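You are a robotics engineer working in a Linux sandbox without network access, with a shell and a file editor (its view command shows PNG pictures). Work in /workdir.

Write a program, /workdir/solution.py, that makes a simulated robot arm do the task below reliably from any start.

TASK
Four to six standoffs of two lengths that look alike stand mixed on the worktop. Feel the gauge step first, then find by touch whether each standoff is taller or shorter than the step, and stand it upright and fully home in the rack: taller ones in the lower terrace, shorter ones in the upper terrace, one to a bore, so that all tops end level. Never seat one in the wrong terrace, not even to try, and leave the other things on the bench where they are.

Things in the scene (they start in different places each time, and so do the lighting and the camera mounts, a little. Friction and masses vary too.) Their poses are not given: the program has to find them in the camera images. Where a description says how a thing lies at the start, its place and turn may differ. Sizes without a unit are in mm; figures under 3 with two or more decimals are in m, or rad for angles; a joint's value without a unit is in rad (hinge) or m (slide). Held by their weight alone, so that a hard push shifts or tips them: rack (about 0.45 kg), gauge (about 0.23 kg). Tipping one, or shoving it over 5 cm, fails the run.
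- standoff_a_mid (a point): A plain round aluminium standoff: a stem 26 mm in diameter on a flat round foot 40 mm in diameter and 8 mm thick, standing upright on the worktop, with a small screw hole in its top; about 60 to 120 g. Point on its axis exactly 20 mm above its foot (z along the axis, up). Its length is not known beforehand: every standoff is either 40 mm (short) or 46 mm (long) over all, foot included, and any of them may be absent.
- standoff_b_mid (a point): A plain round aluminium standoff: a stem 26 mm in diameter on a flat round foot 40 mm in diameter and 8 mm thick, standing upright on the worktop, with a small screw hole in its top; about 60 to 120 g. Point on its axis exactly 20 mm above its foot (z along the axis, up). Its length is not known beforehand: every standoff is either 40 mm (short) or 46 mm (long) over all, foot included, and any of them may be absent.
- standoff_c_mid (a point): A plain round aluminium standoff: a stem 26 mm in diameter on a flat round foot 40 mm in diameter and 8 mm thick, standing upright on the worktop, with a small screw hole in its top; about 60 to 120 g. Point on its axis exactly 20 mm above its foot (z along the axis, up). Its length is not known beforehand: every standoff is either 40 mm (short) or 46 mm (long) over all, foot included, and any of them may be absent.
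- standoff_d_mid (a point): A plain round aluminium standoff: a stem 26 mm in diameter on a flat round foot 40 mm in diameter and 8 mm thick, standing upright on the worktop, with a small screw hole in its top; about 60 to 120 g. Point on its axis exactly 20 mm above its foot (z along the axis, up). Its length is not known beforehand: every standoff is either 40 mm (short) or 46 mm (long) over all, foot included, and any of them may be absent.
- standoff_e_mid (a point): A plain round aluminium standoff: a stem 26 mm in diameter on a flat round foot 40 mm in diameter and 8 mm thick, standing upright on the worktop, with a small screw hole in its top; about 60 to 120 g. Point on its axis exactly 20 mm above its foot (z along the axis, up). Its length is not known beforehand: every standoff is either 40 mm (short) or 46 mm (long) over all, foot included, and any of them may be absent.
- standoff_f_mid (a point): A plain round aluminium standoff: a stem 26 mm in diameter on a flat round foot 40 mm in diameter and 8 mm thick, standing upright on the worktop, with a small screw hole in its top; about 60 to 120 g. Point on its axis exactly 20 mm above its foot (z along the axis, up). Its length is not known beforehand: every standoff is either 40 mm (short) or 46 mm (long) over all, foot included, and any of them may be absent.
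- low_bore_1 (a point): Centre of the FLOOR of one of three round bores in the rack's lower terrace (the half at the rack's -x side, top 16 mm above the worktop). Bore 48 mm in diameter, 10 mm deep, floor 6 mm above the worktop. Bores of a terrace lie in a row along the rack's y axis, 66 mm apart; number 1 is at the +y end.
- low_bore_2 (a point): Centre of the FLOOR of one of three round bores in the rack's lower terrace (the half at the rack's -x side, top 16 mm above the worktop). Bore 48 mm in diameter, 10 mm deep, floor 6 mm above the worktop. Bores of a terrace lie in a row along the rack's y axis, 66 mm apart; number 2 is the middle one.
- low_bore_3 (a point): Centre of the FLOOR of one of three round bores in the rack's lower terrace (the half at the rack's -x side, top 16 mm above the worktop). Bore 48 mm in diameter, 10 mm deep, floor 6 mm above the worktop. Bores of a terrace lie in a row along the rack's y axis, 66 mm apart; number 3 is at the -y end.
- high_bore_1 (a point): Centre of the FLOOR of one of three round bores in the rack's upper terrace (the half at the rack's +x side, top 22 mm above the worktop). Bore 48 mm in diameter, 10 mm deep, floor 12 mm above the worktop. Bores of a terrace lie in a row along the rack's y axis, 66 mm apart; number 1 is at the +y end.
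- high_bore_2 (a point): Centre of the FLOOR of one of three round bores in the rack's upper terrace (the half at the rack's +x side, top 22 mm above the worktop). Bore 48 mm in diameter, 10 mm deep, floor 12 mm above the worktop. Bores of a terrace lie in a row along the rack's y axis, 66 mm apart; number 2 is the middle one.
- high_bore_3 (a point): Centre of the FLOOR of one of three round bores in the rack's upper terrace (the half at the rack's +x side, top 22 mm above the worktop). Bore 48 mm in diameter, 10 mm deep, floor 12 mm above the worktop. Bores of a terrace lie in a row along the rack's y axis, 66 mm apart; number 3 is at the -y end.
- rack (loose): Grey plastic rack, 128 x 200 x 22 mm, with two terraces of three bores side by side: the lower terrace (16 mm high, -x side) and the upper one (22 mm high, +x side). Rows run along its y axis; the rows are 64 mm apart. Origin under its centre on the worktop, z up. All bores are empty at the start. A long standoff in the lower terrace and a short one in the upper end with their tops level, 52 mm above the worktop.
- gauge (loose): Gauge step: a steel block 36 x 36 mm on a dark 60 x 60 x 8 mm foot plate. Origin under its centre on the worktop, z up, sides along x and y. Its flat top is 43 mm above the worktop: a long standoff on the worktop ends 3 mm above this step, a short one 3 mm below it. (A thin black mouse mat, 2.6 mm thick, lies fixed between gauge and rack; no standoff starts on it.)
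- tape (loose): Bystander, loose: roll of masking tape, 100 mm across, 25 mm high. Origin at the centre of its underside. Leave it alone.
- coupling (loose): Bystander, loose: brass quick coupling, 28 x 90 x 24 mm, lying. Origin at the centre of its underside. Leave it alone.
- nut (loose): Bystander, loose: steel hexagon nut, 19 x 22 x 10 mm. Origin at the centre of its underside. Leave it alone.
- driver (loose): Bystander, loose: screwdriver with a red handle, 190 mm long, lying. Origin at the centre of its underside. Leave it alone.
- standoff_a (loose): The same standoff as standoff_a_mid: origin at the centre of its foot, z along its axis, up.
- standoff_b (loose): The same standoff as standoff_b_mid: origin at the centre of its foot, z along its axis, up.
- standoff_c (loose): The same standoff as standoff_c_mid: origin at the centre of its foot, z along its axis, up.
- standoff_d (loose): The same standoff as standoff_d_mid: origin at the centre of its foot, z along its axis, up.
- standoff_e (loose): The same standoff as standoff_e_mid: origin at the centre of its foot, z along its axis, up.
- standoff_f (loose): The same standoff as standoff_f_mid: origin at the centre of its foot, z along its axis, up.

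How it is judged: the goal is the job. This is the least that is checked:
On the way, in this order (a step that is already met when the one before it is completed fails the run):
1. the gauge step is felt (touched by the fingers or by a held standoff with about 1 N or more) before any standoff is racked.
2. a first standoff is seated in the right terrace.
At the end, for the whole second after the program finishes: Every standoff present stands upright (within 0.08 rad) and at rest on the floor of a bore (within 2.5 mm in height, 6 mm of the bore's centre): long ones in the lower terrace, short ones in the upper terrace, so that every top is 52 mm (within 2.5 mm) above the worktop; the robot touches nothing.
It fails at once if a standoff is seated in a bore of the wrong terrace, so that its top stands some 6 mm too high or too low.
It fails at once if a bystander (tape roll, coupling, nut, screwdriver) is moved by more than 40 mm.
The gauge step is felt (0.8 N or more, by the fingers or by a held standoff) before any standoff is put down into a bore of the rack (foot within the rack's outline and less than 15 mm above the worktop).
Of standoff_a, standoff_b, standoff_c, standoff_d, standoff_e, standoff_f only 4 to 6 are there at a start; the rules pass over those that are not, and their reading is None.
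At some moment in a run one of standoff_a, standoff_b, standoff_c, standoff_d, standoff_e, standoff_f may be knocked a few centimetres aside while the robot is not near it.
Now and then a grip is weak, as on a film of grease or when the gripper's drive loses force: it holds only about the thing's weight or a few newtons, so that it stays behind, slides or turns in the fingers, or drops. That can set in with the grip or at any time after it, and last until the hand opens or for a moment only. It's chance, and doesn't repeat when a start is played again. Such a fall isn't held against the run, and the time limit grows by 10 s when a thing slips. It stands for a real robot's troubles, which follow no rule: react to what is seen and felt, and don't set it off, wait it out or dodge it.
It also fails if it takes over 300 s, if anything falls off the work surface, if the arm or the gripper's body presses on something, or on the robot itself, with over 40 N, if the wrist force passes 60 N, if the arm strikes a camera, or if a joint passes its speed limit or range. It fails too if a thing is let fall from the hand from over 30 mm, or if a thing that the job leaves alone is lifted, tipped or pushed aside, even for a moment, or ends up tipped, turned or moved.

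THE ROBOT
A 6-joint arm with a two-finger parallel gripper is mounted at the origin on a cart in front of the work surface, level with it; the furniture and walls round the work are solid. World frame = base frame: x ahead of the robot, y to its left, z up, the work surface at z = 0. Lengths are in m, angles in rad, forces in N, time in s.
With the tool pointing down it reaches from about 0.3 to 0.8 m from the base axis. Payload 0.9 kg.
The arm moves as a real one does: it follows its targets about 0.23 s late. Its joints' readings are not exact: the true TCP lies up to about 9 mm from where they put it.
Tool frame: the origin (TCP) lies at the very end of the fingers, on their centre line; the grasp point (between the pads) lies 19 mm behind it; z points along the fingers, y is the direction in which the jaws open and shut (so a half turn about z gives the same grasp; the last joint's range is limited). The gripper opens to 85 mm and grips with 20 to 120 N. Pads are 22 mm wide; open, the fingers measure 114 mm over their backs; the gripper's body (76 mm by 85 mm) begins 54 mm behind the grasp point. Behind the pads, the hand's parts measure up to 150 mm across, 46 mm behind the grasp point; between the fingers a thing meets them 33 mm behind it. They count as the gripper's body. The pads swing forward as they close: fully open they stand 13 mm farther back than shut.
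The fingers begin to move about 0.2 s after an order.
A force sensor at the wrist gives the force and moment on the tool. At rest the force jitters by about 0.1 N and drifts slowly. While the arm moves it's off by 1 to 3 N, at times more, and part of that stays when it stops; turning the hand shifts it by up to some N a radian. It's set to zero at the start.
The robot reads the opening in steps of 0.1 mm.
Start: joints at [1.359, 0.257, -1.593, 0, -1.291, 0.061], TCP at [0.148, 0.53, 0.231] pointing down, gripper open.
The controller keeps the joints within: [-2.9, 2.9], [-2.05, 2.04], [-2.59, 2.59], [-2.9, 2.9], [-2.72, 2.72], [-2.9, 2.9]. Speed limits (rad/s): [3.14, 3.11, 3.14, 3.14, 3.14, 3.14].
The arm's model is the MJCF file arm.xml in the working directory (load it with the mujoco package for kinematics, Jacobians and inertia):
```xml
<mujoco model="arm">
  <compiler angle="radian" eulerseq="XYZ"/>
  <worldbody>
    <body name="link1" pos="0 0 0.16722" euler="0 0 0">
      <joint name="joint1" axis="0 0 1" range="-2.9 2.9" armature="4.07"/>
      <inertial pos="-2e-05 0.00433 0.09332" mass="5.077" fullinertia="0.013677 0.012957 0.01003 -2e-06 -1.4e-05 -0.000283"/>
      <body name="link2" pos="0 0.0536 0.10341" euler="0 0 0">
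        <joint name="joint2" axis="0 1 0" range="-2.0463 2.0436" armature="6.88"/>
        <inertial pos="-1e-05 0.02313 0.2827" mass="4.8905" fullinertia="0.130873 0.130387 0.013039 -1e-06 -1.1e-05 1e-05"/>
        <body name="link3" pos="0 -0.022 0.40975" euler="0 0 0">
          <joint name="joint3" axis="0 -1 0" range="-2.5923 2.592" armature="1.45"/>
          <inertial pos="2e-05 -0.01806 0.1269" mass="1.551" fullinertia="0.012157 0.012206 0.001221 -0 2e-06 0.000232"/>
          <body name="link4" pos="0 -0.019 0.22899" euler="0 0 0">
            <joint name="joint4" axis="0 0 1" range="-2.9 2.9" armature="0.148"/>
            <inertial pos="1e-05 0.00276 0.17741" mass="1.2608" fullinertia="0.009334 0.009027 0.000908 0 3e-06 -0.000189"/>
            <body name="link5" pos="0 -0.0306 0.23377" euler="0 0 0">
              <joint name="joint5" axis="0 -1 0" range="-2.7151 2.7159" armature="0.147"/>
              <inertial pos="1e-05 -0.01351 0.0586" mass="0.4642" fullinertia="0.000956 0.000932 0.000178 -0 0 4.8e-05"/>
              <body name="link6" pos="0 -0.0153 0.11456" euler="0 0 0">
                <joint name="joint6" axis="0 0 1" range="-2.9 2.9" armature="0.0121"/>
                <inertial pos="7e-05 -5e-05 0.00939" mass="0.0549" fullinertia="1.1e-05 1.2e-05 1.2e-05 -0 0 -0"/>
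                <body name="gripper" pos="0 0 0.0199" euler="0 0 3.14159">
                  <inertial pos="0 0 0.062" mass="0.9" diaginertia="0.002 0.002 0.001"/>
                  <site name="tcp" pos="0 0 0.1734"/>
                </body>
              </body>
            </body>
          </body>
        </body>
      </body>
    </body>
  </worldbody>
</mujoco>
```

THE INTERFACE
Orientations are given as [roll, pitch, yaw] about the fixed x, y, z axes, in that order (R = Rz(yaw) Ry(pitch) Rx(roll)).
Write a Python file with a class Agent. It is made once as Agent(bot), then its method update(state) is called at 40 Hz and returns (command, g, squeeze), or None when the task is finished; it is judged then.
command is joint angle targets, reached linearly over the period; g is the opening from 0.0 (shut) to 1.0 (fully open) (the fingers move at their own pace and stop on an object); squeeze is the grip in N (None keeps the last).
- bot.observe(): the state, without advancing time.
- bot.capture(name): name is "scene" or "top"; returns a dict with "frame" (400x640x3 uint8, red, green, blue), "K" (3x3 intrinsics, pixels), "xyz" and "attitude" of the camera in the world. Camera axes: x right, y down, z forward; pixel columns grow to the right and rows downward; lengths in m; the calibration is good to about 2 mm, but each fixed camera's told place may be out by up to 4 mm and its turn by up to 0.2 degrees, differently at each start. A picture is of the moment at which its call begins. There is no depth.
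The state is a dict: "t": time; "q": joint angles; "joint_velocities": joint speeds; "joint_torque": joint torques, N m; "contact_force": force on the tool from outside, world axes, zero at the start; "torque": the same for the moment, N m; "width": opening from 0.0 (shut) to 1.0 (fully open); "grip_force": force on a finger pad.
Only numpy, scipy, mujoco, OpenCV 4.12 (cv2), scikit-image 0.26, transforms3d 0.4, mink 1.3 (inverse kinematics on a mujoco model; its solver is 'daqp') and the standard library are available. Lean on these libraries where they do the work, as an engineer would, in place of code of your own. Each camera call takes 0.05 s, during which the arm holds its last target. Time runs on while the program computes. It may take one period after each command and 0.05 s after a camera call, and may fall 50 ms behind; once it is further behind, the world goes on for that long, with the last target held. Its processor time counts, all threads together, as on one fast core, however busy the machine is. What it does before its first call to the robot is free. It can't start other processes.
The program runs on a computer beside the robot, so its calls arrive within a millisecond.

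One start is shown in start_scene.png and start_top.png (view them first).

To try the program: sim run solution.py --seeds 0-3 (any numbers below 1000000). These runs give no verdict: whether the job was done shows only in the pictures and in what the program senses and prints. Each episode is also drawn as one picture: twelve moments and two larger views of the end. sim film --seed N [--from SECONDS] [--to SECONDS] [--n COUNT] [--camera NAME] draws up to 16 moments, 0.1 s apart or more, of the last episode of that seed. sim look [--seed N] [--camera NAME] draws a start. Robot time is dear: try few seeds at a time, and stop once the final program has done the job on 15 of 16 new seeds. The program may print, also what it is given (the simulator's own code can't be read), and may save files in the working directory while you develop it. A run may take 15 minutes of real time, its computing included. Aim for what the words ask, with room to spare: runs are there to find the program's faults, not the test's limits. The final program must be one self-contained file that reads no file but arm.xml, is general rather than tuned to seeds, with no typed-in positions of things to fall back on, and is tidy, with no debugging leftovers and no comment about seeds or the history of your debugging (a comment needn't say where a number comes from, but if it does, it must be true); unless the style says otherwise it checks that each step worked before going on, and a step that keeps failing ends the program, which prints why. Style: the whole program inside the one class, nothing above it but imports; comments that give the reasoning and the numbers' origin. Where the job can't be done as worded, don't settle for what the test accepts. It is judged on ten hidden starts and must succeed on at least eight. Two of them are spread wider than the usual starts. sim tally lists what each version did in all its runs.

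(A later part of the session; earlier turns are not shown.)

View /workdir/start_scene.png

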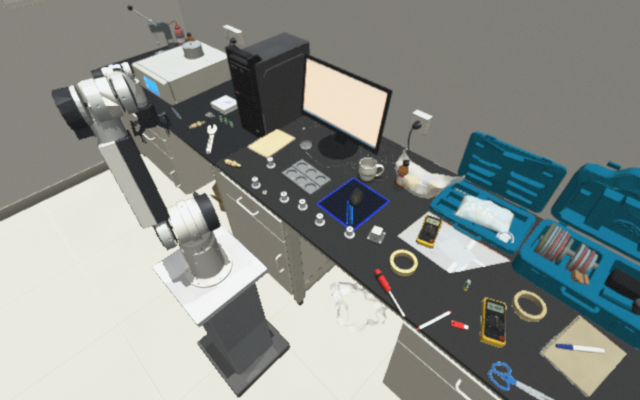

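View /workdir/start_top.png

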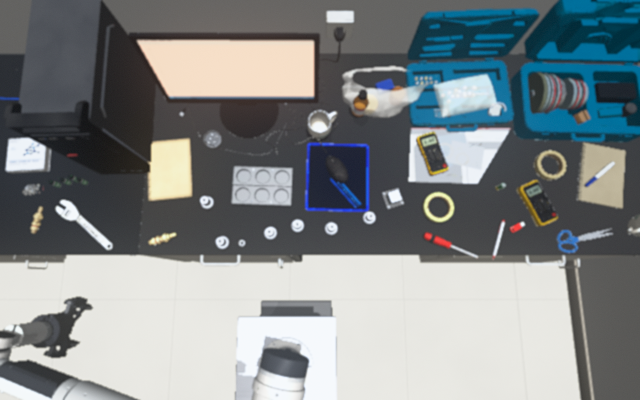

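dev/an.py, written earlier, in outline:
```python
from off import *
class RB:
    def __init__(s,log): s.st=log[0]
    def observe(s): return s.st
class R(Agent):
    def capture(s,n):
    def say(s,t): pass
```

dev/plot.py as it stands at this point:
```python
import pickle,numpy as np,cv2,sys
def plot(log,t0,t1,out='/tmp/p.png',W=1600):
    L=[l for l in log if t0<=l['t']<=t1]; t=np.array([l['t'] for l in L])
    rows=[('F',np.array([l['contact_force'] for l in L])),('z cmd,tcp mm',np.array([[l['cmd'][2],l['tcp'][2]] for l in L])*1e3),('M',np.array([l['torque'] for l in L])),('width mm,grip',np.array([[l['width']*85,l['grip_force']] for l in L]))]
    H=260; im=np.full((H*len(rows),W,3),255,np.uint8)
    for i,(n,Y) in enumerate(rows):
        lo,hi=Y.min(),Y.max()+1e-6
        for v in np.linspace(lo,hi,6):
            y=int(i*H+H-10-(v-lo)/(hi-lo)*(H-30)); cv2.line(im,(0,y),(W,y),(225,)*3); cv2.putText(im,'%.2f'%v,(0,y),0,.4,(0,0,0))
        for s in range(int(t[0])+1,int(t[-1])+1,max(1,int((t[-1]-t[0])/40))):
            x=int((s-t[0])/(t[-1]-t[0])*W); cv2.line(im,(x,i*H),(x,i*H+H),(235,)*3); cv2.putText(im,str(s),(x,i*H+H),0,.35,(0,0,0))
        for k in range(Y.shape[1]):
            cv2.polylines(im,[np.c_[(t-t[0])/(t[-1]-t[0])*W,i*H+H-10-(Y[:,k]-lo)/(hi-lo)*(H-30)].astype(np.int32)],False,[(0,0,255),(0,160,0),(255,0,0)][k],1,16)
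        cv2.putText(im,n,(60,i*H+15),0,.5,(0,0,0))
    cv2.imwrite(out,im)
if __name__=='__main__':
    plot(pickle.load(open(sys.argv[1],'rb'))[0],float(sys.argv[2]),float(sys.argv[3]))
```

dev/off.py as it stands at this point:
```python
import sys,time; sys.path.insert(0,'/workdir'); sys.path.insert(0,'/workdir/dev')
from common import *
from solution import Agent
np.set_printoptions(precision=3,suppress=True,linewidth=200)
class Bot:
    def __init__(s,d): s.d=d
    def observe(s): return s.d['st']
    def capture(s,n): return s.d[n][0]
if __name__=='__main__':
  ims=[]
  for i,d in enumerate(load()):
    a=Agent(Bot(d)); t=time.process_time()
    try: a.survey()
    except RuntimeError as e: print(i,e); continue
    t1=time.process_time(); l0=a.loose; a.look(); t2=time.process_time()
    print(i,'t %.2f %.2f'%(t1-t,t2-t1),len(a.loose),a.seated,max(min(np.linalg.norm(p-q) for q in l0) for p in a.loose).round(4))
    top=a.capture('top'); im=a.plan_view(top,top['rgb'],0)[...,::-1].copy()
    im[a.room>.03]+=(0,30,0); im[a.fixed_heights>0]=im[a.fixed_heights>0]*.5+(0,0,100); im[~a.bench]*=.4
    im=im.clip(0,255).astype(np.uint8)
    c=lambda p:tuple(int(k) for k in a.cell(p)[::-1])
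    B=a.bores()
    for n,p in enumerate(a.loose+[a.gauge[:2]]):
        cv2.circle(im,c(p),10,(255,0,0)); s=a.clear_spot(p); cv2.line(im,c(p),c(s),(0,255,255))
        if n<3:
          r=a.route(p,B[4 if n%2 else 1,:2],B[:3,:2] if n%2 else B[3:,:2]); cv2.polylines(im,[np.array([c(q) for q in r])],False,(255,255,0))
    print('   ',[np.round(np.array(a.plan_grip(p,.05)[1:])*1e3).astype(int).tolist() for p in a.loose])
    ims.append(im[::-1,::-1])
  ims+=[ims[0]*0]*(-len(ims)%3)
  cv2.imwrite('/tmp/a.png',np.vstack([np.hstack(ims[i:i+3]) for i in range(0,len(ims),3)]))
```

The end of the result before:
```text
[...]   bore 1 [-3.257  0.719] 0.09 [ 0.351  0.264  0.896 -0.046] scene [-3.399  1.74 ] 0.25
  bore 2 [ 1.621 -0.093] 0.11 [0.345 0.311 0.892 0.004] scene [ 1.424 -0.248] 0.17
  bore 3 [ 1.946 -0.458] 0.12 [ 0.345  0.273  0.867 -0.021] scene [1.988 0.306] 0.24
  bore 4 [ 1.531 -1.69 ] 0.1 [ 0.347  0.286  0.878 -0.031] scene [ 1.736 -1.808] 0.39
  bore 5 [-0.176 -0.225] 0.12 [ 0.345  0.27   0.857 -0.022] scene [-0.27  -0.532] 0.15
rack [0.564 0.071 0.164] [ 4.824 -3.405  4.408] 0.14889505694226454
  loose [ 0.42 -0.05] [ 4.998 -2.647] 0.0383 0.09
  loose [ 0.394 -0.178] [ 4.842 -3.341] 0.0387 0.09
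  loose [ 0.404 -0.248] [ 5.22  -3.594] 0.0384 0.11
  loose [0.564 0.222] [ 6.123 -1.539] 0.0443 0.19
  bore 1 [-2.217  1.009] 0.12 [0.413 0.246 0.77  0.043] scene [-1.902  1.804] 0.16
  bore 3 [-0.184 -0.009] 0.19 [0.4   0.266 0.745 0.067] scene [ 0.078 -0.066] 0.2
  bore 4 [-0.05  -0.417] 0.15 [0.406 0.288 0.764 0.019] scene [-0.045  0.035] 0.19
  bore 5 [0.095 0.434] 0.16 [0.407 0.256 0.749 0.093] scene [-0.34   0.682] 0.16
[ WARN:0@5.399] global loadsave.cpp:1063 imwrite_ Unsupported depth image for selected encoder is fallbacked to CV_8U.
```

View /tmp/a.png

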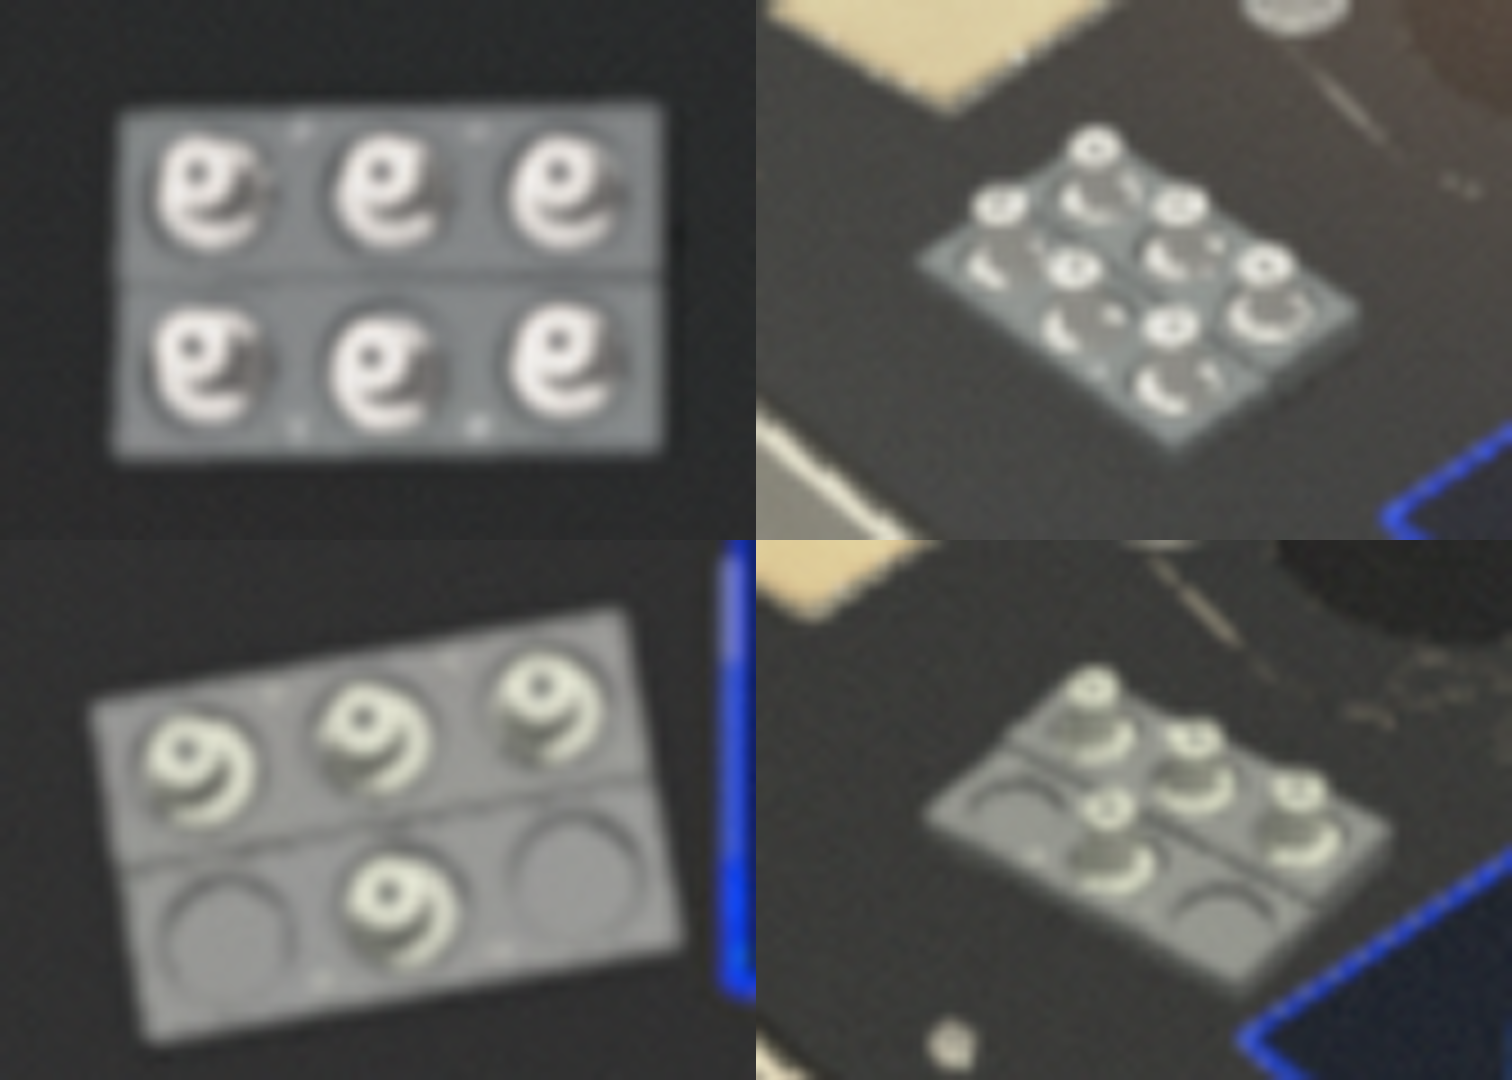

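```bash
cd /workdir; cat > dev/an2.py <<'E'
from an import *
for f in sys.argv[1:]:
    a,log,shots,looks=replay(f); ev=[]
    on=[l['grip_force']>15 and l['width']>.2 for l in log]
    for i in range(1,len(log)-1):
        if on[i] and not on[i-1]: i0=i
        if on[i] and not on[i+1]:
            y=lambda l:round(l['q'][0]-l['q'][5],2)
            print('%.1f'%log[i]['t'],y(log[i0]),y(log[i]),log[i0]['tcp']*1e3,log[i]['tcp']*1e3)
E
OMP_NUM_THREADS=1 python3 dev/an2.py data/run_17992236106* data/run_17992236109*
```

```text
16.7 0.0 0.0 [538.248 -23.348  36.6  ] [538.246 -23.353  36.597]
21.0 -1.57 -1.57 [538.365 -23.36   23.622] [538.342 -23.378  23.601]
35.8 0.0 0.0 [401.835 224.711  19.461] [401.833 224.71   19.46 ]
47.9 1.57 0.01 [401.818 224.699  19.45 ] [557.144 140.962  32.328]
63.4 0.0 0.0 [538.165 -23.239  33.629] [538.162 -23.239  33.631]
75.8 -1.57 0.01 [538.182 -23.148  20.657] [491.921 141.59   26.569]
89.9 0.26 0.26 [418.071 313.007  20.13 ] [418.067 313.005  20.128]
100.5 -1.31 0.01 [418.054 312.985  20.116] [556.06  208.467  32.76 ]
115.2 0.79 0.79 [453.183 -60.804  19.757] [453.183 -60.804  19.758]
125.8 -0.79 0.01 [453.14  -60.914  19.719] [494.717  74.902  26.024]
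141.8 -0.0 -0.0 [ 420.638 -150.719   19.656] [ 420.637 -150.718   19.657]
153.1 -1.57 0.01 [ 420.623 -150.713   19.646] [557.15   76.094  32.539]
165.2 0.0 0.0 [ 464.32  -412.      20.813] [ 464.32  -411.998   20.815]
180.6 -1.57 0.01 [ 464.278 -411.978   20.746] [491.994 207.573  26.179]
18.1 0.0 0.0 [564.489 222.026  35.782] [564.489 222.027  35.776]
22.3 -1.57 -1.57 [564.619 222.081  22.817] [564.601 222.075  22.79 ]
37.3 1.05 1.05 [564.584 222.1    20.92 ] [564.584 222.098  20.921]
50.4 -0.52 0.16 [564.609 222.087  20.946] [537.294  66.006  26.588]
65.3 1.57 1.57 [391.954  -1.566  32.346] [391.953  -1.565  32.346]
78.5 0.0 0.16 [391.987  -1.63   19.386] [602.18   75.707  32.829]
94.0 1.05 1.05 [ 401.49  -179.673   19.589] [ 401.493 -179.673   19.594]
106.9 -0.52 0.16 [ 401.452 -179.721   19.616] [613.579  10.684  32.813]
122.6 0.0 0.0 [ 411.73  -250.076   19.867] [ 411.731 -250.076   19.868]
136.4 -1.57 0.16 [ 411.693 -250.067   19.839] [590.908 141.235  32.791]
```

```bash
cd /workdir; python3 -c "
import pickle,numpy as np
np.set_printoptions(precision=2,suppress=True,linewidth=200)
log=pickle.load(open('data/run_1799223610636140431.pkl','rb'))[0]
for a,b in ((62.6,62.95),(63.3,63.6),(66.4,66.8),(67.1,67.3),(75.35,76.0),(125.35,126)):
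  for l in log:
    if a<=l['t']<=b: print('%.3f'%l['t'],l['cmd']*1e3,l['tcp']*1e3,l['contact_force'],l['torque'],round(l['grip_force'],1),round(l['width']*85,1))
  print()
"; python3 dev/plot.py data/run_1799223610636140431.pkl 58 77
```

View /tmp/p.png

```text
62.617 [538.09 -23.22  33.54] [538.11 -23.24  33.58] [ 4.94 -5.8   0.18] [-0.21 -0.17 -0.06] 0.0 37.7
62.642 [538.09 -23.22  33.54] [538.1  -23.24  33.58] [ 4.98 -5.93  0.17] [-0.2  -0.18 -0.05] 0.0 36.6
62.667 [538.09 -23.22  33.54] [538.1  -23.24  33.57] [ 4.84 -5.88  0.12] [-0.21 -0.17 -0.05] 0.0 35.3
62.692 [538.09 -23.22  33.54] [538.1  -23.24  33.57] [ 5.01 -5.98  0.15] [-0.21 -0.17 -0.06] 0.0 33.9
62.717 [538.09 -23.22  33.54] [538.09 -23.24  33.56] [ 5.05 -5.94 -0.06] [-0.21 -0.17 -0.06] 0.0 32.8
62.742 [538.09 -23.22  33.54] [538.1  -23.24  33.56] [ 4.97 -5.96  0.05] [-0.2  -0.18 -0.06] 0.0 31.5
62.767 [538.09 -23.22  33.54] [538.09 -23.24  33.56] [ 4.95 -5.87  0.1 ] [-0.21 -0.17 -0.06] 0.0 30.3
62.792 [538.09 -23.22  33.54] [538.09 -23.24  33.56] [ 4.91 -5.89  0.23] [-0.2  -0.17 -0.06] 0.0 29.0
62.817 [538.09 -23.22  33.54] [538.09 -23.24  33.56] [ 4.94 -5.89 -0.01] [-0.21 -0.17 -0.07] 0.0 27.8
62.842 [538.09 -23.22  33.54] [538.09 -23.24  33.55] [ 4.97 -5.87 -0.03] [-0.21 -0.16 -0.06] 0.0 26.5
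62.867 [538.09 -23.22  33.54] [538.12 -23.23  33.6 ] [ 4.31 -5.62  3.03] [-0.2  -0.04 -0.07] 9.0 25.3
62.892 [538.09 -23.22  33.54] [538.16 -23.24  33.63] [ 4.57 -5.53  7.1 ] [-0.18 -0.06 -0.06] 20.7 24.9
62.917 [538.09 -23.22  33.54] [538.16 -23.24  33.63] [ 4.25 -5.48  6.53] [-0.19 -0.07 -0.06] 20.6 24.9
62.942 [538.09 -23.22  33.54] [538.16 -23.24  33.63] [ 4.46 -5.43  6.49] [-0.2  -0.07 -0.06] 20.6 24.9

63.317 [538.09 -23.22  33.54] [538.16 -23.24  33.63] [ 4.58 -5.59  6.6 ] [-0.2  -0.07 -0.06] 20.6 24.9
63.342 [538.09 -23.22  33.54] [538.16 -23.24  33.63] [ 4.53 -5.57  6.59] [-0.2  -0.07 -0.06] 20.6 24.9
63.367 [538.09 -23.22  33.54] [538.16 -23.24  33.63] [ 4.47 -5.52  6.7 ] [-0.19 -0.07 -0.06] 20.6 24.9
63.392 [538.09 -23.22  33.54] [538.05 -23.24  33.5 ] [ 4.41 -5.54 -0.64] [-0.2  -0.13 -0.06] 0.0 27.4
63.417 [538.09 -23.22  33.54] [538.05 -23.23  33.5 ] [ 5.05 -5.58  0.55] [-0.19 -0.18 -0.05] 0.0 30.9
63.442 [538.09 -23.22  33.54] [538.03 -23.24  33.48] [ 4.98 -5.59  0.16] [-0.2  -0.16 -0.06] 0.0 34.4
63.467 [538.09 -23.22  33.54] [538.05 -23.24  33.49] [ 4.94 -5.28  0.2 ] [-0.2  -0.17 -0.06] 0.0 38.2
63.492 [538.09 -23.22  33.54] [538.04 -23.24  33.49] [ 4.94 -5.75  0.05] [-0.21 -0.17 -0.06] 0.0 41.8
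63.517 [538.09 -23.22  33.54] [538.05 -23.24  33.49] [ 4.84 -5.83  0.32] [-0.21 -0.17 -0.06] 0.0 45.5
63.542 [538.09 -23.22  33.54] [538.04 -23.24  33.49] [ 4.9  -5.85  0.17] [-0.21 -0.17 -0.06] 0.0 48.9
63.567 [538.09 -23.22  33.54] [538.04 -23.24  33.49] [ 4.97 -5.9   0.13] [-0.21 -0.17 -0.06] 0.0 49.7
63.592 [538.09 -23.22  33.54] [538.04 -23.24  33.49] [ 5.29 -5.81  0.02] [-0.2  -0.17 -0.06] 0.0 49.9

66.417 [538.09 -23.22  20.54] [538.1  -23.14  20.61] [ -0.56 -13.24  -0.07] [-0.46  0.02 -0.12] 0.0 44.0
66.442 [538.09 -23.22  20.54] [538.1  -23.14  20.6 ] [ -0.53 -13.13  -0.12] [-0.46  0.01 -0.12] 0.0 42.7
66.467 [538.09 -23.22  20.54] [538.1  -23.14  20.59] [ -0.53 -13.09   0.05] [-0.46  0.02 -0.12] 0.0 41.6
66.492 [538.09 -23.22  20.54] [538.09 -23.14  20.58] [ -0.51 -13.18  -0.05] [-0.46  0.01 -0.12] 0.0 40.2
66.517 [538.09 -23.22  20.54] [538.09 -23.14  20.57] [ -0.53 -13.21  -0.09] [-0.46  0.02 -0.12] 0.0 39.1
66.542 [538.09 -23.22  20.54] [538.09 -23.14  20.57] [ -0.43 -13.21   0.02] [-0.46  0.01 -0.12] 0.0 37.7
66.567 [538.09 -23.22  20.54] [538.09 -23.14  20.56] [ -0.67 -13.25  -0.14] [-0.46  0.02 -0.12] 0.0 36.6
66.592 [538.09 -23.22  20.54] [538.09 -23.14  20.56] [ -0.53 -13.29  -0.12] [-0.47  0.02 -0.12] 0.0 35.3
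66.617 [538.09 -23.22  20.54] [538.08 -23.14  20.55] [ -0.38 -13.2   -0.  ] [-0.45  0.02 -0.12] 0.0 33.9
66.642 [538.09 -23.22  20.54] [538.08 -23.14  20.55] [ -0.5  -13.34   0.04] [-0.46  0.02 -0.12] 0.0 32.8
66.667 [538.09 -23.22  20.54] [538.08 -23.14  20.55] [ -0.68 -13.44  -0.1 ] [-0.47  0.02 -0.12] 0.0 31.5
66.692 [538.09 -23.22  20.54] [538.08 -23.14  20.55] [ -0.36 -13.3    0.13] [-0.46  0.01 -0.12] 0.0 30.3
66.717 [538.09 -23.22  20.54] [538.08 -23.15  20.54] [ -0.35 -13.26  -0.14] [-0.46  0.02 -0.13] 0.0 29.0
66.742 [538.09 -23.22  20.54] [538.08 -23.14  20.54] [ -0.63 -13.22   0.01] [-0.46  0.02 -0.12] 0.0 27.8
66.767 [538.09 -23.22  20.54] [538.07 -23.14  20.53] [ -0.5  -13.26  -0.16] [-0.47  0.01 -0.11] 0.0 26.5
66.792 [538.09 -23.22  20.54] [538.17 -23.15  20.63] [ -0.63 -13.19   3.87] [-0.45  0.09 -0.11] 13.0 25.5

67.117 [538.09 -23.22  20.65] [538.18 -23.15  20.66] [ -2.63 -13.01  10.6 ] [-0.42  0.29 -0.12] 34.2 24.9
67.142 [538.09 -23.22  20.9 ] [538.18 -23.15  20.66] [ -2.54 -13.25  10.82] [-0.43  0.29 -0.12] 34.2 24.9
67.167 [538.09 -23.22  21.35] [538.18 -23.15  20.66] [ -2.49 -13.06  10.64] [-0.42  0.28 -0.11] 34.2 24.9
67.192 [538.09 -23.22  22.05] [538.18 -23.15  20.66] [ -2.63 -13.    10.7 ] [-0.42  0.29 -0.12] 34.2 24.9
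67.217 [538.09 -23.22  23.03] [538.18 -23.15  20.66] [ -2.5  -13.08  10.91] [-0.43  0.28 -0.13] 34.2 24.9
67.242 [538.09 -23.22  24.3 ] [538.18 -23.15  20.66] [ -2.65 -13.17  10.74] [-0.43  0.28 -0.12] 34.2 24.9
67.267 [538.09 -23.22  25.87] [538.18 -23.15  20.66] [ -2.59 -13.16  10.58] [-0.43  0.29 -0.12] 34.2 24.9
67.292 [538.09 -23.22  27.73] [538.18 -23.15  20.66] [ -2.32 -13.04  10.69] [-0.43  0.29 -0.12] 34.2 24.9

75.367 [491.81 141.58  25.42] [491.82 141.56  27.42] [ 5.02 -5.56 -0.56] [-0.21 -0.18 -0.06] 34.4 24.9
75.392 [491.81 141.58  25.22] [491.83 141.56  27.22] [ 5.59 -5.6  -0.81] [-0.19 -0.18 -0.06] 34.4 24.9
75.417 [491.81 141.58  25.02] [491.82 141.56  27.02] [ 5.31 -5.76 -0.56] [-0.2  -0.18 -0.06] 34.4 24.9
75.442 [491.81 141.58  24.82] [491.82 141.56  26.82] [ 5.27 -5.59 -0.85] [-0.2  -0.18 -0.06] 34.4 24.9
75.467 [491.81 141.58  26.15] [491.83 141.56  26.65] [ 4.24 -5.68  2.89] [-0.22 -0.07 -0.06] 34.8 24.9
75.492 [491.81 141.58  26.15] [491.86 141.57  26.59] [ 3.98 -5.23  7.54] [-0.2   0.01 -0.07] 35.2 24.9
75.517 [491.81 141.58  26.15] [491.86 141.57  26.57] [ 3.79 -5.26  8.6 ] [-0.19  0.02 -0.07] 35.3 24.9
75.542 [491.81 141.58  26.15] [491.86 141.57  26.58] [ 3.84 -5.13  8.51] [-0.2   0.02 -0.07] 35.3 24.9
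75.567 [491.81 141.58  26.15] [491.86 141.57  26.57] [ 3.87 -5.13  8.42] [-0.2   0.01 -0.07] 35.3 24.9
75.592 [491.81 141.58  26.15] [491.88 141.58  26.57] [ 3.74 -5.35  8.67] [-0.26  0.03 -0.07] 35.3 24.9
75.617 [491.81 141.58  26.15] [491.91 141.59  26.57] [ 3.76 -5.83  8.77] [-0.31  0.03 -0.07] 35.2 24.9
75.642 [491.81 141.58  26.15] [491.93 141.59  26.57] [ 3.86 -5.76  8.65] [-0.32  0.03 -0.07] 35.2 24.9
75.667 [491.81 141.58  26.15] [491.92 141.59  26.57] [ 3.8  -5.72  8.67] [-0.32  0.03 -0.07] 35.2 24.9
75.692 [491.81 141.58  26.15] [491.92 141.59  26.57] [ 3.72 -6.    8.62] [-0.31  0.02 -0.07] 35.2 24.9
75.717 [491.81 141.58  26.15] [491.92 141.59  26.57] [ 3.73 -5.78  8.62] [-0.32  0.02 -0.07] 35.2 24.9
75.742 [491.81 141.58  26.15] [491.92 141.59  26.57] [ 3.85 -5.77  8.62] [-0.32  0.03 -0.07] 35.2 24.9
75.767 [491.81 141.58  26.15] [491.92 141.59  26.57] [ 3.65 -5.77  8.74] [-0.31  0.02 -0.07] 35.2 24.9
75.792 [491.81 141.58  26.15] [491.91 141.59  26.43] [ 4.69 -5.59 -0.65] [-0.2  -0.14 -0.06] 0.0 27.4
75.817 [491.81 141.58  26.15] [492.01 141.62  26.39] [ 5.5  -5.77  0.48] [-0.21 -0.2  -0.06] 0.0 30.7
75.842 [491.81 141.58  26.15] [492.   141.62  26.3 ] [ 5.12 -5.77 -0.09] [-0.2  -0.17 -0.06] 0.0 34.4
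75.867 [491.81 141.58  26.15] [491.98 141.61  26.25] [ 5.1  -5.51 -0.04] [-0.2  -0.18 -0.06] 0.0 38.0
75.892 [491.81 141.58  26.23] [491.96 141.61  26.2 ] [ 5.37 -5.78  0.12] [-0.2  -0.19 -0.06] 0.0 41.1
75.917 [491.81 141.58  26.74] [491.93 141.6   26.16] [ 5.09 -5.74 -0.08] [-0.2  -0.18 -0.06] 0.0 41.8
75.942 [491.81 141.58  27.99] [491.93 141.6   26.14] [ 5.3  -5.47 -0.15] [-0.19 -0.18 -0.06] 0.0 42.0
75.967 [491.81 141.58  30.16] [491.92 141.59  26.14] [ 4.94 -5.66 -0.2 ] [-0.2  -0.17 -0.06] 0.0 42.0
75.992 [491.81 141.58  33.36] [491.93 141.6   26.14] [ 5.23 -5.75  0.09] [-0.2  -0.18 -0.06] 0.0 42.0

125.367 [494.64  74.84  24.79] [494.62  74.88  26.78] [ 5.21 -5.77 -1.3 ] [-0.2  -0.19 -0.06] 34.4 24.9
125.392 [494.64  74.84  24.59] [494.62  74.89  26.57] [ 5.4  -5.63 -1.51] [-0.2  -0.2  -0.07] 34.4 24.9
125.417 [494.64  74.84  24.39] [494.62  74.88  26.37] [ 5.3  -5.48 -1.4 ] [-0.21 -0.19 -0.06] 34.4 24.9
125.442 [494.64  74.84  24.19] [494.62  74.88  26.17] [ 5.29 -5.37 -1.12] [-0.2  -0.19 -0.06] 34.4 24.9
125.467 [494.64  74.84  25.57] [494.67  74.89  26.07] [ 4.89 -5.13  5.17] [-0.22 -0.06 -0.08] 35.0 24.9
125.492 [494.64  74.84  25.57] [494.67  74.9   26.03] [ 4.35 -4.51  9.69] [-0.16  0.05 -0.08] 35.4 24.9
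125.517 [494.64  74.84  25.57] [494.67  74.9   26.03] [ 4.21 -4.52 10.03] [-0.13  0.05 -0.08] 35.5 24.9
125.542 [494.64  74.84  25.57] [494.67  74.9   26.03] [ 4.28 -4.38  9.97] [-0.12  0.06 -0.07] 35.5 24.9
125.567 [494.64  74.84  25.57] [494.68  74.9   26.03] [ 4.02 -4.51 10.39] [-0.14  0.12 -0.07] 35.5 24.9
125.592 [494.64  74.84  25.57] [494.71  74.9   26.03] [ 4.21 -5.03 10.44] [-0.24  0.09 -0.07] 35.5 24.9
125.617 [494.64  74.84  25.57] [494.72  74.9   26.03] [ 4.16 -5.24 10.3 ] [-0.26  0.1  -0.08] 35.5 24.9
125.642 [494.64  74.84  25.57] [494.72  74.9   26.03] [ 4.12 -5.15 10.18] [-0.26  0.1  -0.08] 35.5 24.9
125.667 [494.64  74.84  25.57] [494.72  74.9   26.02] [ 4.31 -5.17 10.11] [-0.27  0.09 -0.07] 35.5 24.9
125.692 [494.64  74.84  25.57] [494.72  74.9   26.02] [ 4.17 -5.32 10.23] [-0.26  0.09 -0.08] 35.5 24.9
125.717 [494.64  74.84  25.57] [494.72  74.9   26.02] [ 4.02 -5.08 10.38] [-0.27  0.09 -0.08] 35.5 24.9
125.742 [494.64  74.84  25.57] [494.72  74.9   26.02] [ 4.11 -5.22 10.16] [-0.26  0.1  -0.08] 35.5 24.9
125.767 [494.64  74.84  25.57] [494.72  74.9   26.02] [ 3.95 -5.26 10.24] [-0.26  0.09 -0.08] 35.5 24.9
125.792 [494.64  74.84  25.57] [494.69  74.9   25.86] [ 4.74 -5.49 -0.53] [-0.21 -0.15 -0.07] 0.0 27.4
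125.817 [494.64  74.84  25.57] [494.82  74.93  25.81] [ 5.86 -5.31  0.46] [-0.19 -0.21 -0.07] 0.0 30.7
125.842 [494.64  74.84  25.57] [494.83  74.93  25.73] [ 5.29 -5.4  -0.18] [-0.2  -0.18 -0.07] 0.0 34.4
125.867 [494.64  74.84  25.57] [494.79  74.92  25.66] [ 5.26 -5.34 -0.06] [-0.21 -0.18 -0.07] 0.0 38.0
125.892 [494.64  74.84  25.65] [494.78  74.92  25.62] [ 5.43 -5.5  -0.36] [-0.2  -0.19 -0.07] 0.0 41.1
125.917 [494.64  74.84  26.16] [494.75  74.91  25.58] [ 5.12 -5.62 -0.6 ] [-0.21 -0.17 -0.06] 0.0 41.8
125.942 [494.64  74.84  27.42] [494.75  74.91  25.56] [ 5.48 -5.73 -0.37] [-0.21 -0.18 -0.06] 0.0 42.0
125.967 [494.64  74.84  29.61] [494.74  74.91  25.55] [ 5.2  -5.56 -0.54] [-0.21 -0.18 -0.06] 0.0 42.0
125.992 [494.64  74.84  32.83] [494.74  74.91  25.56] [ 5.32 -5.74 -0.18] [-0.2  -0.19 -0.07] 0.0 42.0
```

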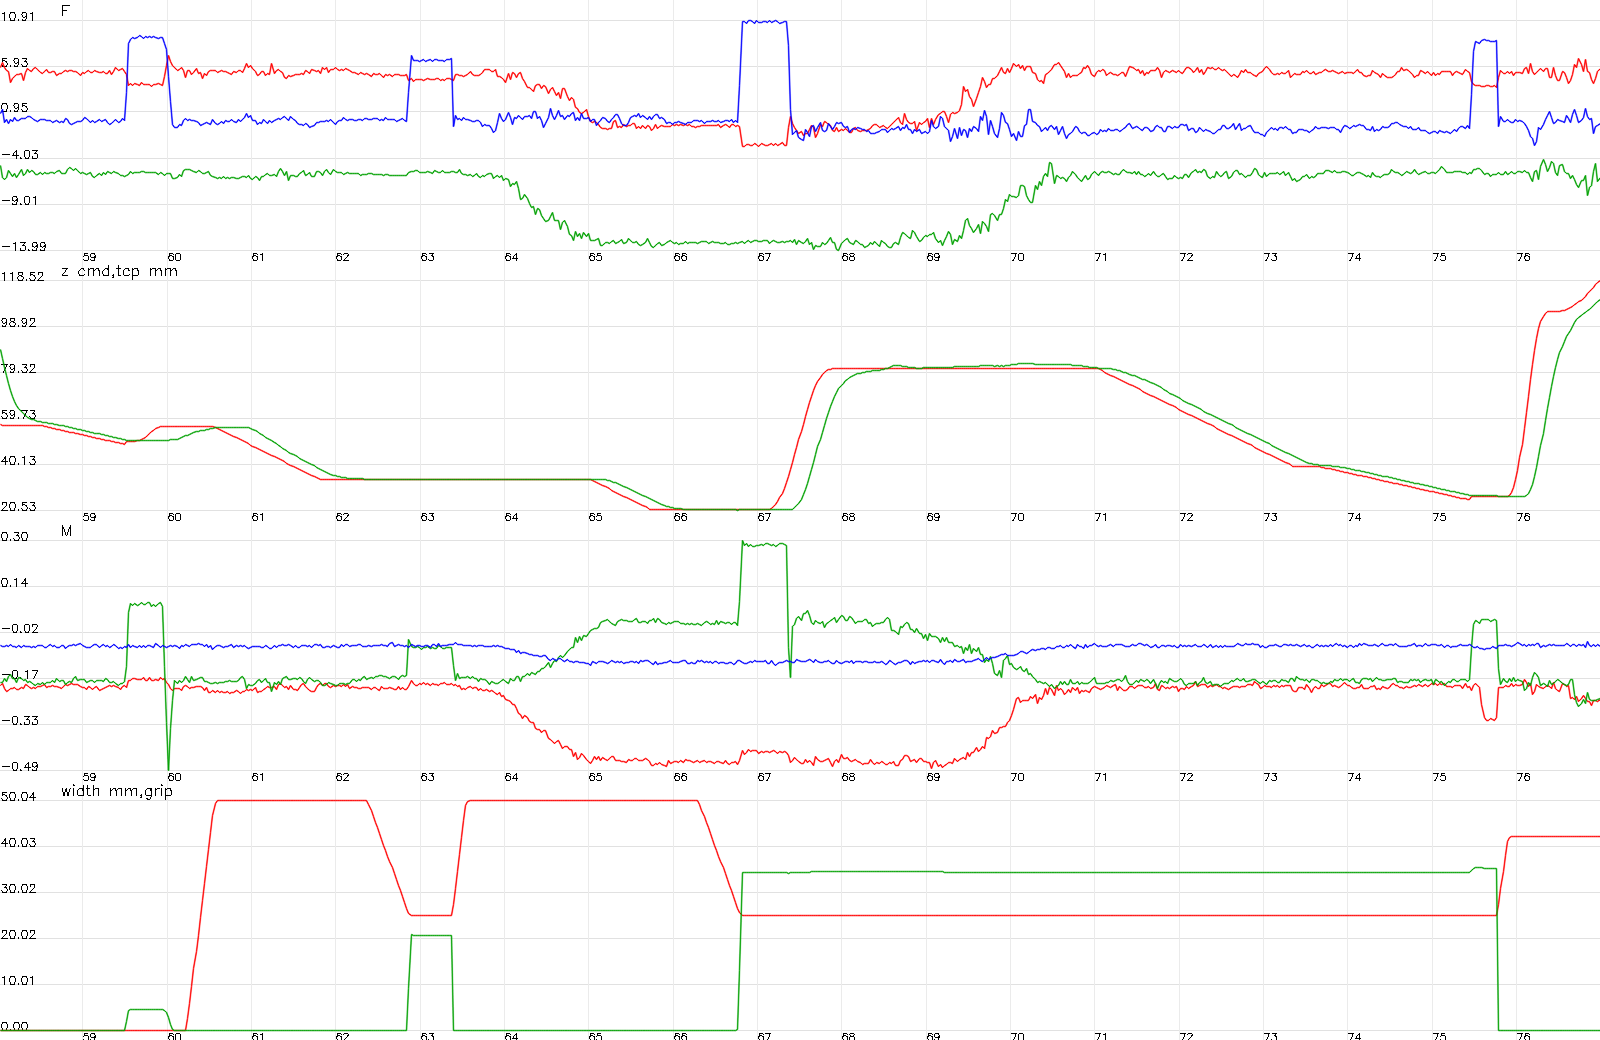

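```bash
cd /workdir; cat > dev/an3.py <<'E'
from an import *
ims=[]
for f in sys.argv[1:]:
    a,log,shots,looks=replay(f)
    for i,s in enumerate(shots):
        if s['name']=='top': ref=shots[i+1]['view']; print('look',round(s['t'],1)); continue
        if shots[i-1]['name']=='top': continue
        v=s['view']; then=ref['rgb'].mean(2).astype(np.float32); now=v['rgb'].mean(2).astype(np.float32)
        out=[]
        hand=a.project(v,s['pos']+np.outer(np.linspace(0,.3,31),[0,0,1]))
        for p in s['loose']:
            uv=a.project(v,np.r_[p,.02]); u,w=uv.round().astype(int)
            r=cv2.matchTemplate(now[w-12:w+13,u-10:u+11],then[w-8:w+9,u-6:u+7],cv2.TM_CCOEFF_NORMED)
            k=np.unravel_index(r.argmax(),r.shape)
            out.append('d%.0f h%.0f c%.2f m%.2f(%d,%d)'%(np.linalg.norm(p-s['pos'][:2])*1e3,np.linalg.norm(hand-uv,axis=1).min(),r[4,4],r.max(),k[0]-4,k[1]-4))
        print('  %.1f'%s['t'],' | '.join(out))
        u,w=a.project(v,np.r_[s['pos'][:2],.04]).astype(int); ims.append(cv2.resize(v['rgb'][w-40:w+30,u-35:u+35,::-1],None,fx=3,fy=3,interpolation=cv2.INTER_CUBIC))
ims+=[ims[0]*0]*(-len(ims)%8)
cv2.imwrite('/tmp/a.png',np.vstack([np.hstack(ims[i:i+8]) for i in range(0,len(ims),8)]))
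E
OMP_NUM_THREADS=1 python3 dev/an3.py data/run_17992236106* data/run_17992236109*
```

View /tmp/a.png

```text
look 0.0
  4.7 d172 h39 c1.00 m1.00(0,0) | d256 h50 c1.00 m1.00(0,0) | d544 h102 c1.00 m1.00(0,0) | d630 h111 c1.00 m1.00(0,0) | d306 h42 c1.00 m1.00(0,0) | d93 h33 c0.91 m0.91(0,0)
  7.8 d218 h41 c1.00 m1.00(0,0) | d309 h52 c1.00 m1.00(0,0) | d592 h104 c1.00 m1.00(0,0) | d679 h114 c1.00 m1.00(0,0) | d370 h45 c1.00 m1.00(0,0) | d69 h21 c0.84 m0.84(0,0)
  12.2 d177 h45 c1.00 m1.00(0,0) | d97 h30 c0.92 m0.92(0,0) | d281 h58 c1.00 m1.00(0,0) | d354 h66 c1.00 m1.00(0,0) | d0 h14 c0.87 m0.87(0,0) | d397 h95 c1.00 m1.00(0,0)
look 23.6
  25.4 d316 h72 c1.00 m1.00(0,0) | d228 h55 c1.00 m1.00(0,0) | d63 h14 c0.99 m0.99(0,0) | d146 h18 c1.00 m1.00(0,0) | d222 h55 c1.00 m1.00(0,0) | d577 h135 c1.00 m1.00(0,0)
  28.9 d378 h84 c1.00 m1.00(0,0) | d292 h67 c1.00 m1.00(0,0) | d3 h15 c0.94 m0.94(0,0) | d85 h7 c0.99 m0.99(0,0) | d286 h68 c1.00 m1.00(0,0) | d640 h148 c1.00 m1.00(0,0)
look 50.2
  53.2 d239 h54 c1.00 m1.00(0,0) | d162 h41 c0.87 m0.87(0,0) | d353 h72 c1.00 m1.00(0,0) | d68 h25 c0.88 m0.88(0,0) | d440 h100 c1.00 m1.00(0,0)
  57.6 d177 h45 c1.00 m1.00(0,0) | d97 h30 c0.88 m0.88(0,0) | d354 h66 c1.00 m1.00(0,0) | d4 h15 c0.87 m0.87(0,0) | d397 h95 c1.00 m1.00(0,0)
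look 77.9
  79.4 d527 h109 c1.00 m1.00(0,0) | d441 h92 c1.00 m1.00(0,0) | d68 h24 c1.00 m1.00(0,0) | d790 h173 c1.00 m1.00(0,0)
  83.0 d466 h98 c1.00 m1.00(0,0) | d378 h81 c1.00 m1.00(0,0) | d5 h15 c0.88 m0.88(0,0) | d727 h161 c1.00 m1.00(0,0)
look 102.7
  105.1 d163 h44 c1.00 m1.00(0,0) | d69 h26 c0.87 m0.87(0,0) | d418 h104 c1.00 m1.00(0,0)
  108.7 d98 h32 c1.00 m1.00(0,0) | d4 h15 c0.87 m0.87(0,0) | d352 h91 c1.00 m1.00(0,0)
look 128.1
  130.4 d68 h27 c0.87 m0.91(1,0) | d326 h86 c1.00 m1.00(0,0)
  134.9 d3 h15 c0.87 m0.87(0,0) | d265 h73 c1.00 m1.00(0,0)
look 155.4
  158.7 d2 h15 c0.85 m0.85(0,0)
look 182.7
look 0.0
  5.2 d325 h76 c1.00 m1.00(0,0) | d219 h58 c0.91 m0.91(0,0) | d159 h46 c0.99 m0.99(0,0) | d583 h98 c1.00 m1.00(0,0)
  8.2 d376 h84 c1.00 m1.00(0,0) | d256 h64 c0.99 m0.99(0,0) | d186 h49 c0.89 m0.89(0,0) | d651 h107 c1.00 m1.00(0,0)
  13.6 d308 h62 c1.00 m1.00(0,0) | d435 h87 c1.00 m1.00(0,0) | d497 h102 c1.00 m1.00(0,0) | d0 h14 c0.96 m0.96(0,0)
look 24.6
  27.4 d483 h96 c1.00 m1.00(0,0) | d353 h70 c1.00 m1.00(0,0) | d548 h111 c1.00 m1.00(0,0) | d65 h22 c1.00 m1.00(0,0)
  30.7 d435 h87 c1.00 m1.00(0,0) | d308 h62 c1.00 m1.00(0,0) | d497 h102 c1.00 m1.00(0,0) | d5 h15 c1.00 m1.00(0,0)
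look 52.8
  55.1 d244 h62 c1.00 m1.00(0,0) | d314 h78 c1.00 m1.00(0,0) | d67 h26 c1.00 m1.00(0,0)
  59.1 d177 h49 c1.00 m1.00(0,0) | d247 h65 c1.00 m1.00(0,0) | d7 h15 c0.98 m0.98(0,0)
look 81.0
  83.4 d67 h27 c1.00 m1.00(0,0) | d131 h40 c1.00 m1.00(0,0)
  87.2 d8 h15 c1.00 m1.00(0,0) | d69 h27 c1.00 m1.00(0,0)
look 109.5
  112.1 d68 h28 c1.00 m1.00(0,0)
  115.7 d8 h15 c0.94 m0.94(0,0)
look 138.8
```

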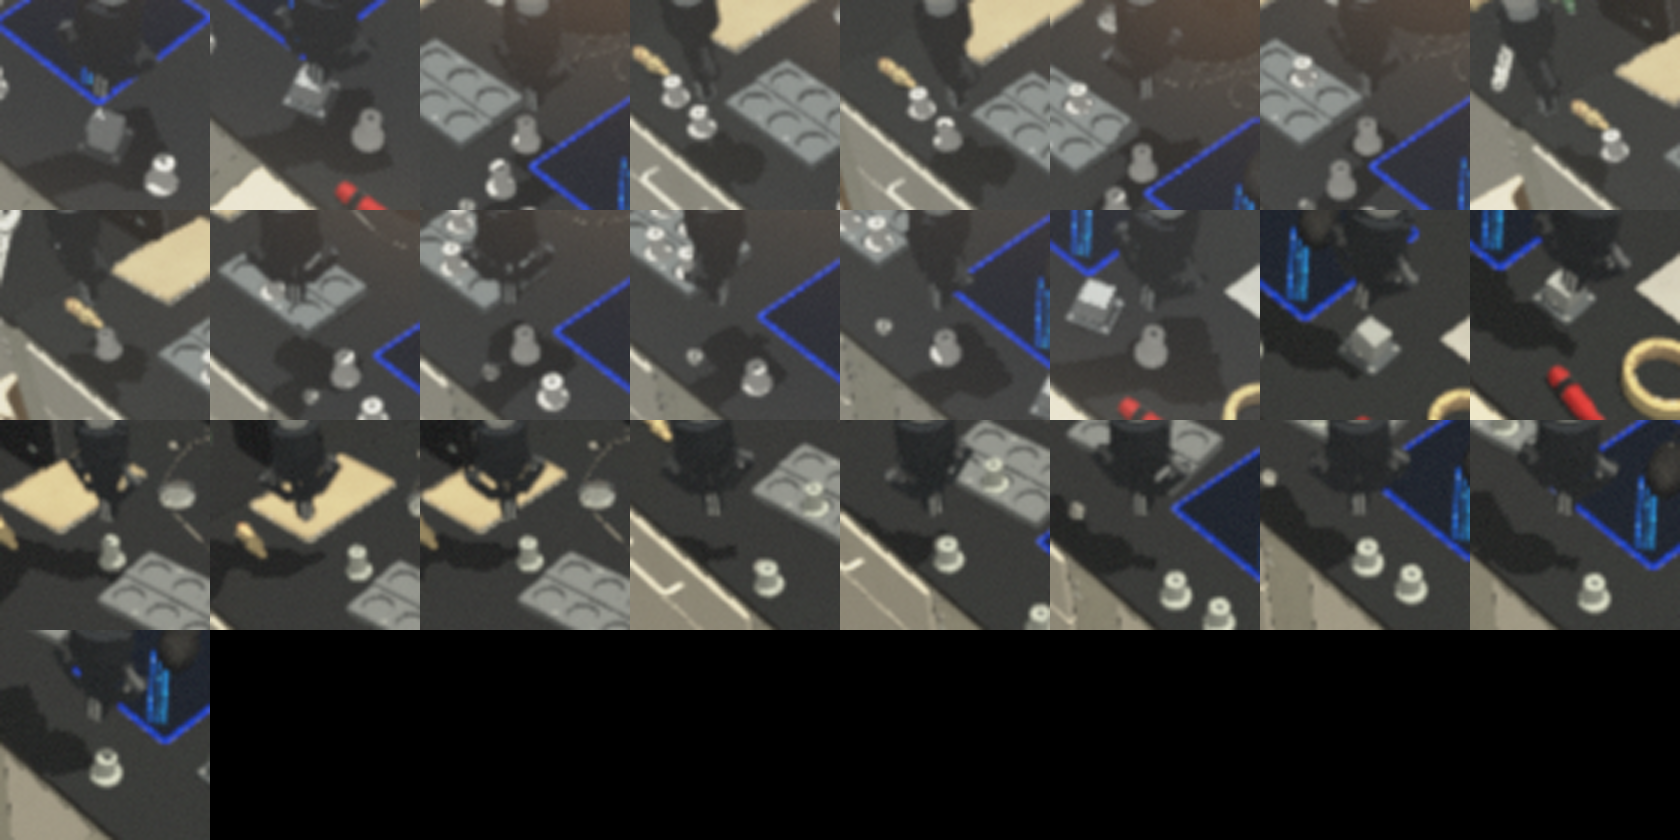

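```bash
cd /workdir; cat > dev/looks.py <<'E'
from an import *
a,log,shots,looks=replay(sys.argv[1]); ims=[]
for l in looks:
    v=l['top']['view']; im=np.ascontiguousarray(cv2.resize(a.plan_view(v,v['rgb'],.01)[30:220,60:560][::-1,::-1,::-1],None,fx=1.6,fy=1.6))
    cv2.putText(im,'%.1f'%l['top']['t'],(5,20),0,.6,(0,255,255)); ims.append(im)
ims+=[ims[0]*0]*(-len(ims)%2)
cv2.imwrite('/tmp/a.png',np.vstack([np.hstack(ims[i:i+2]) for i in range(0,len(ims),2)]))
E
OMP_NUM_THREADS=1 python3 dev/looks.py data/run_17992236109*; sim film --seed 1 --from 30 --to 53 --n 16 --camera top
```

View /tmp/a.png

```text
picture: /workdir/pics/part_0_1.png
```

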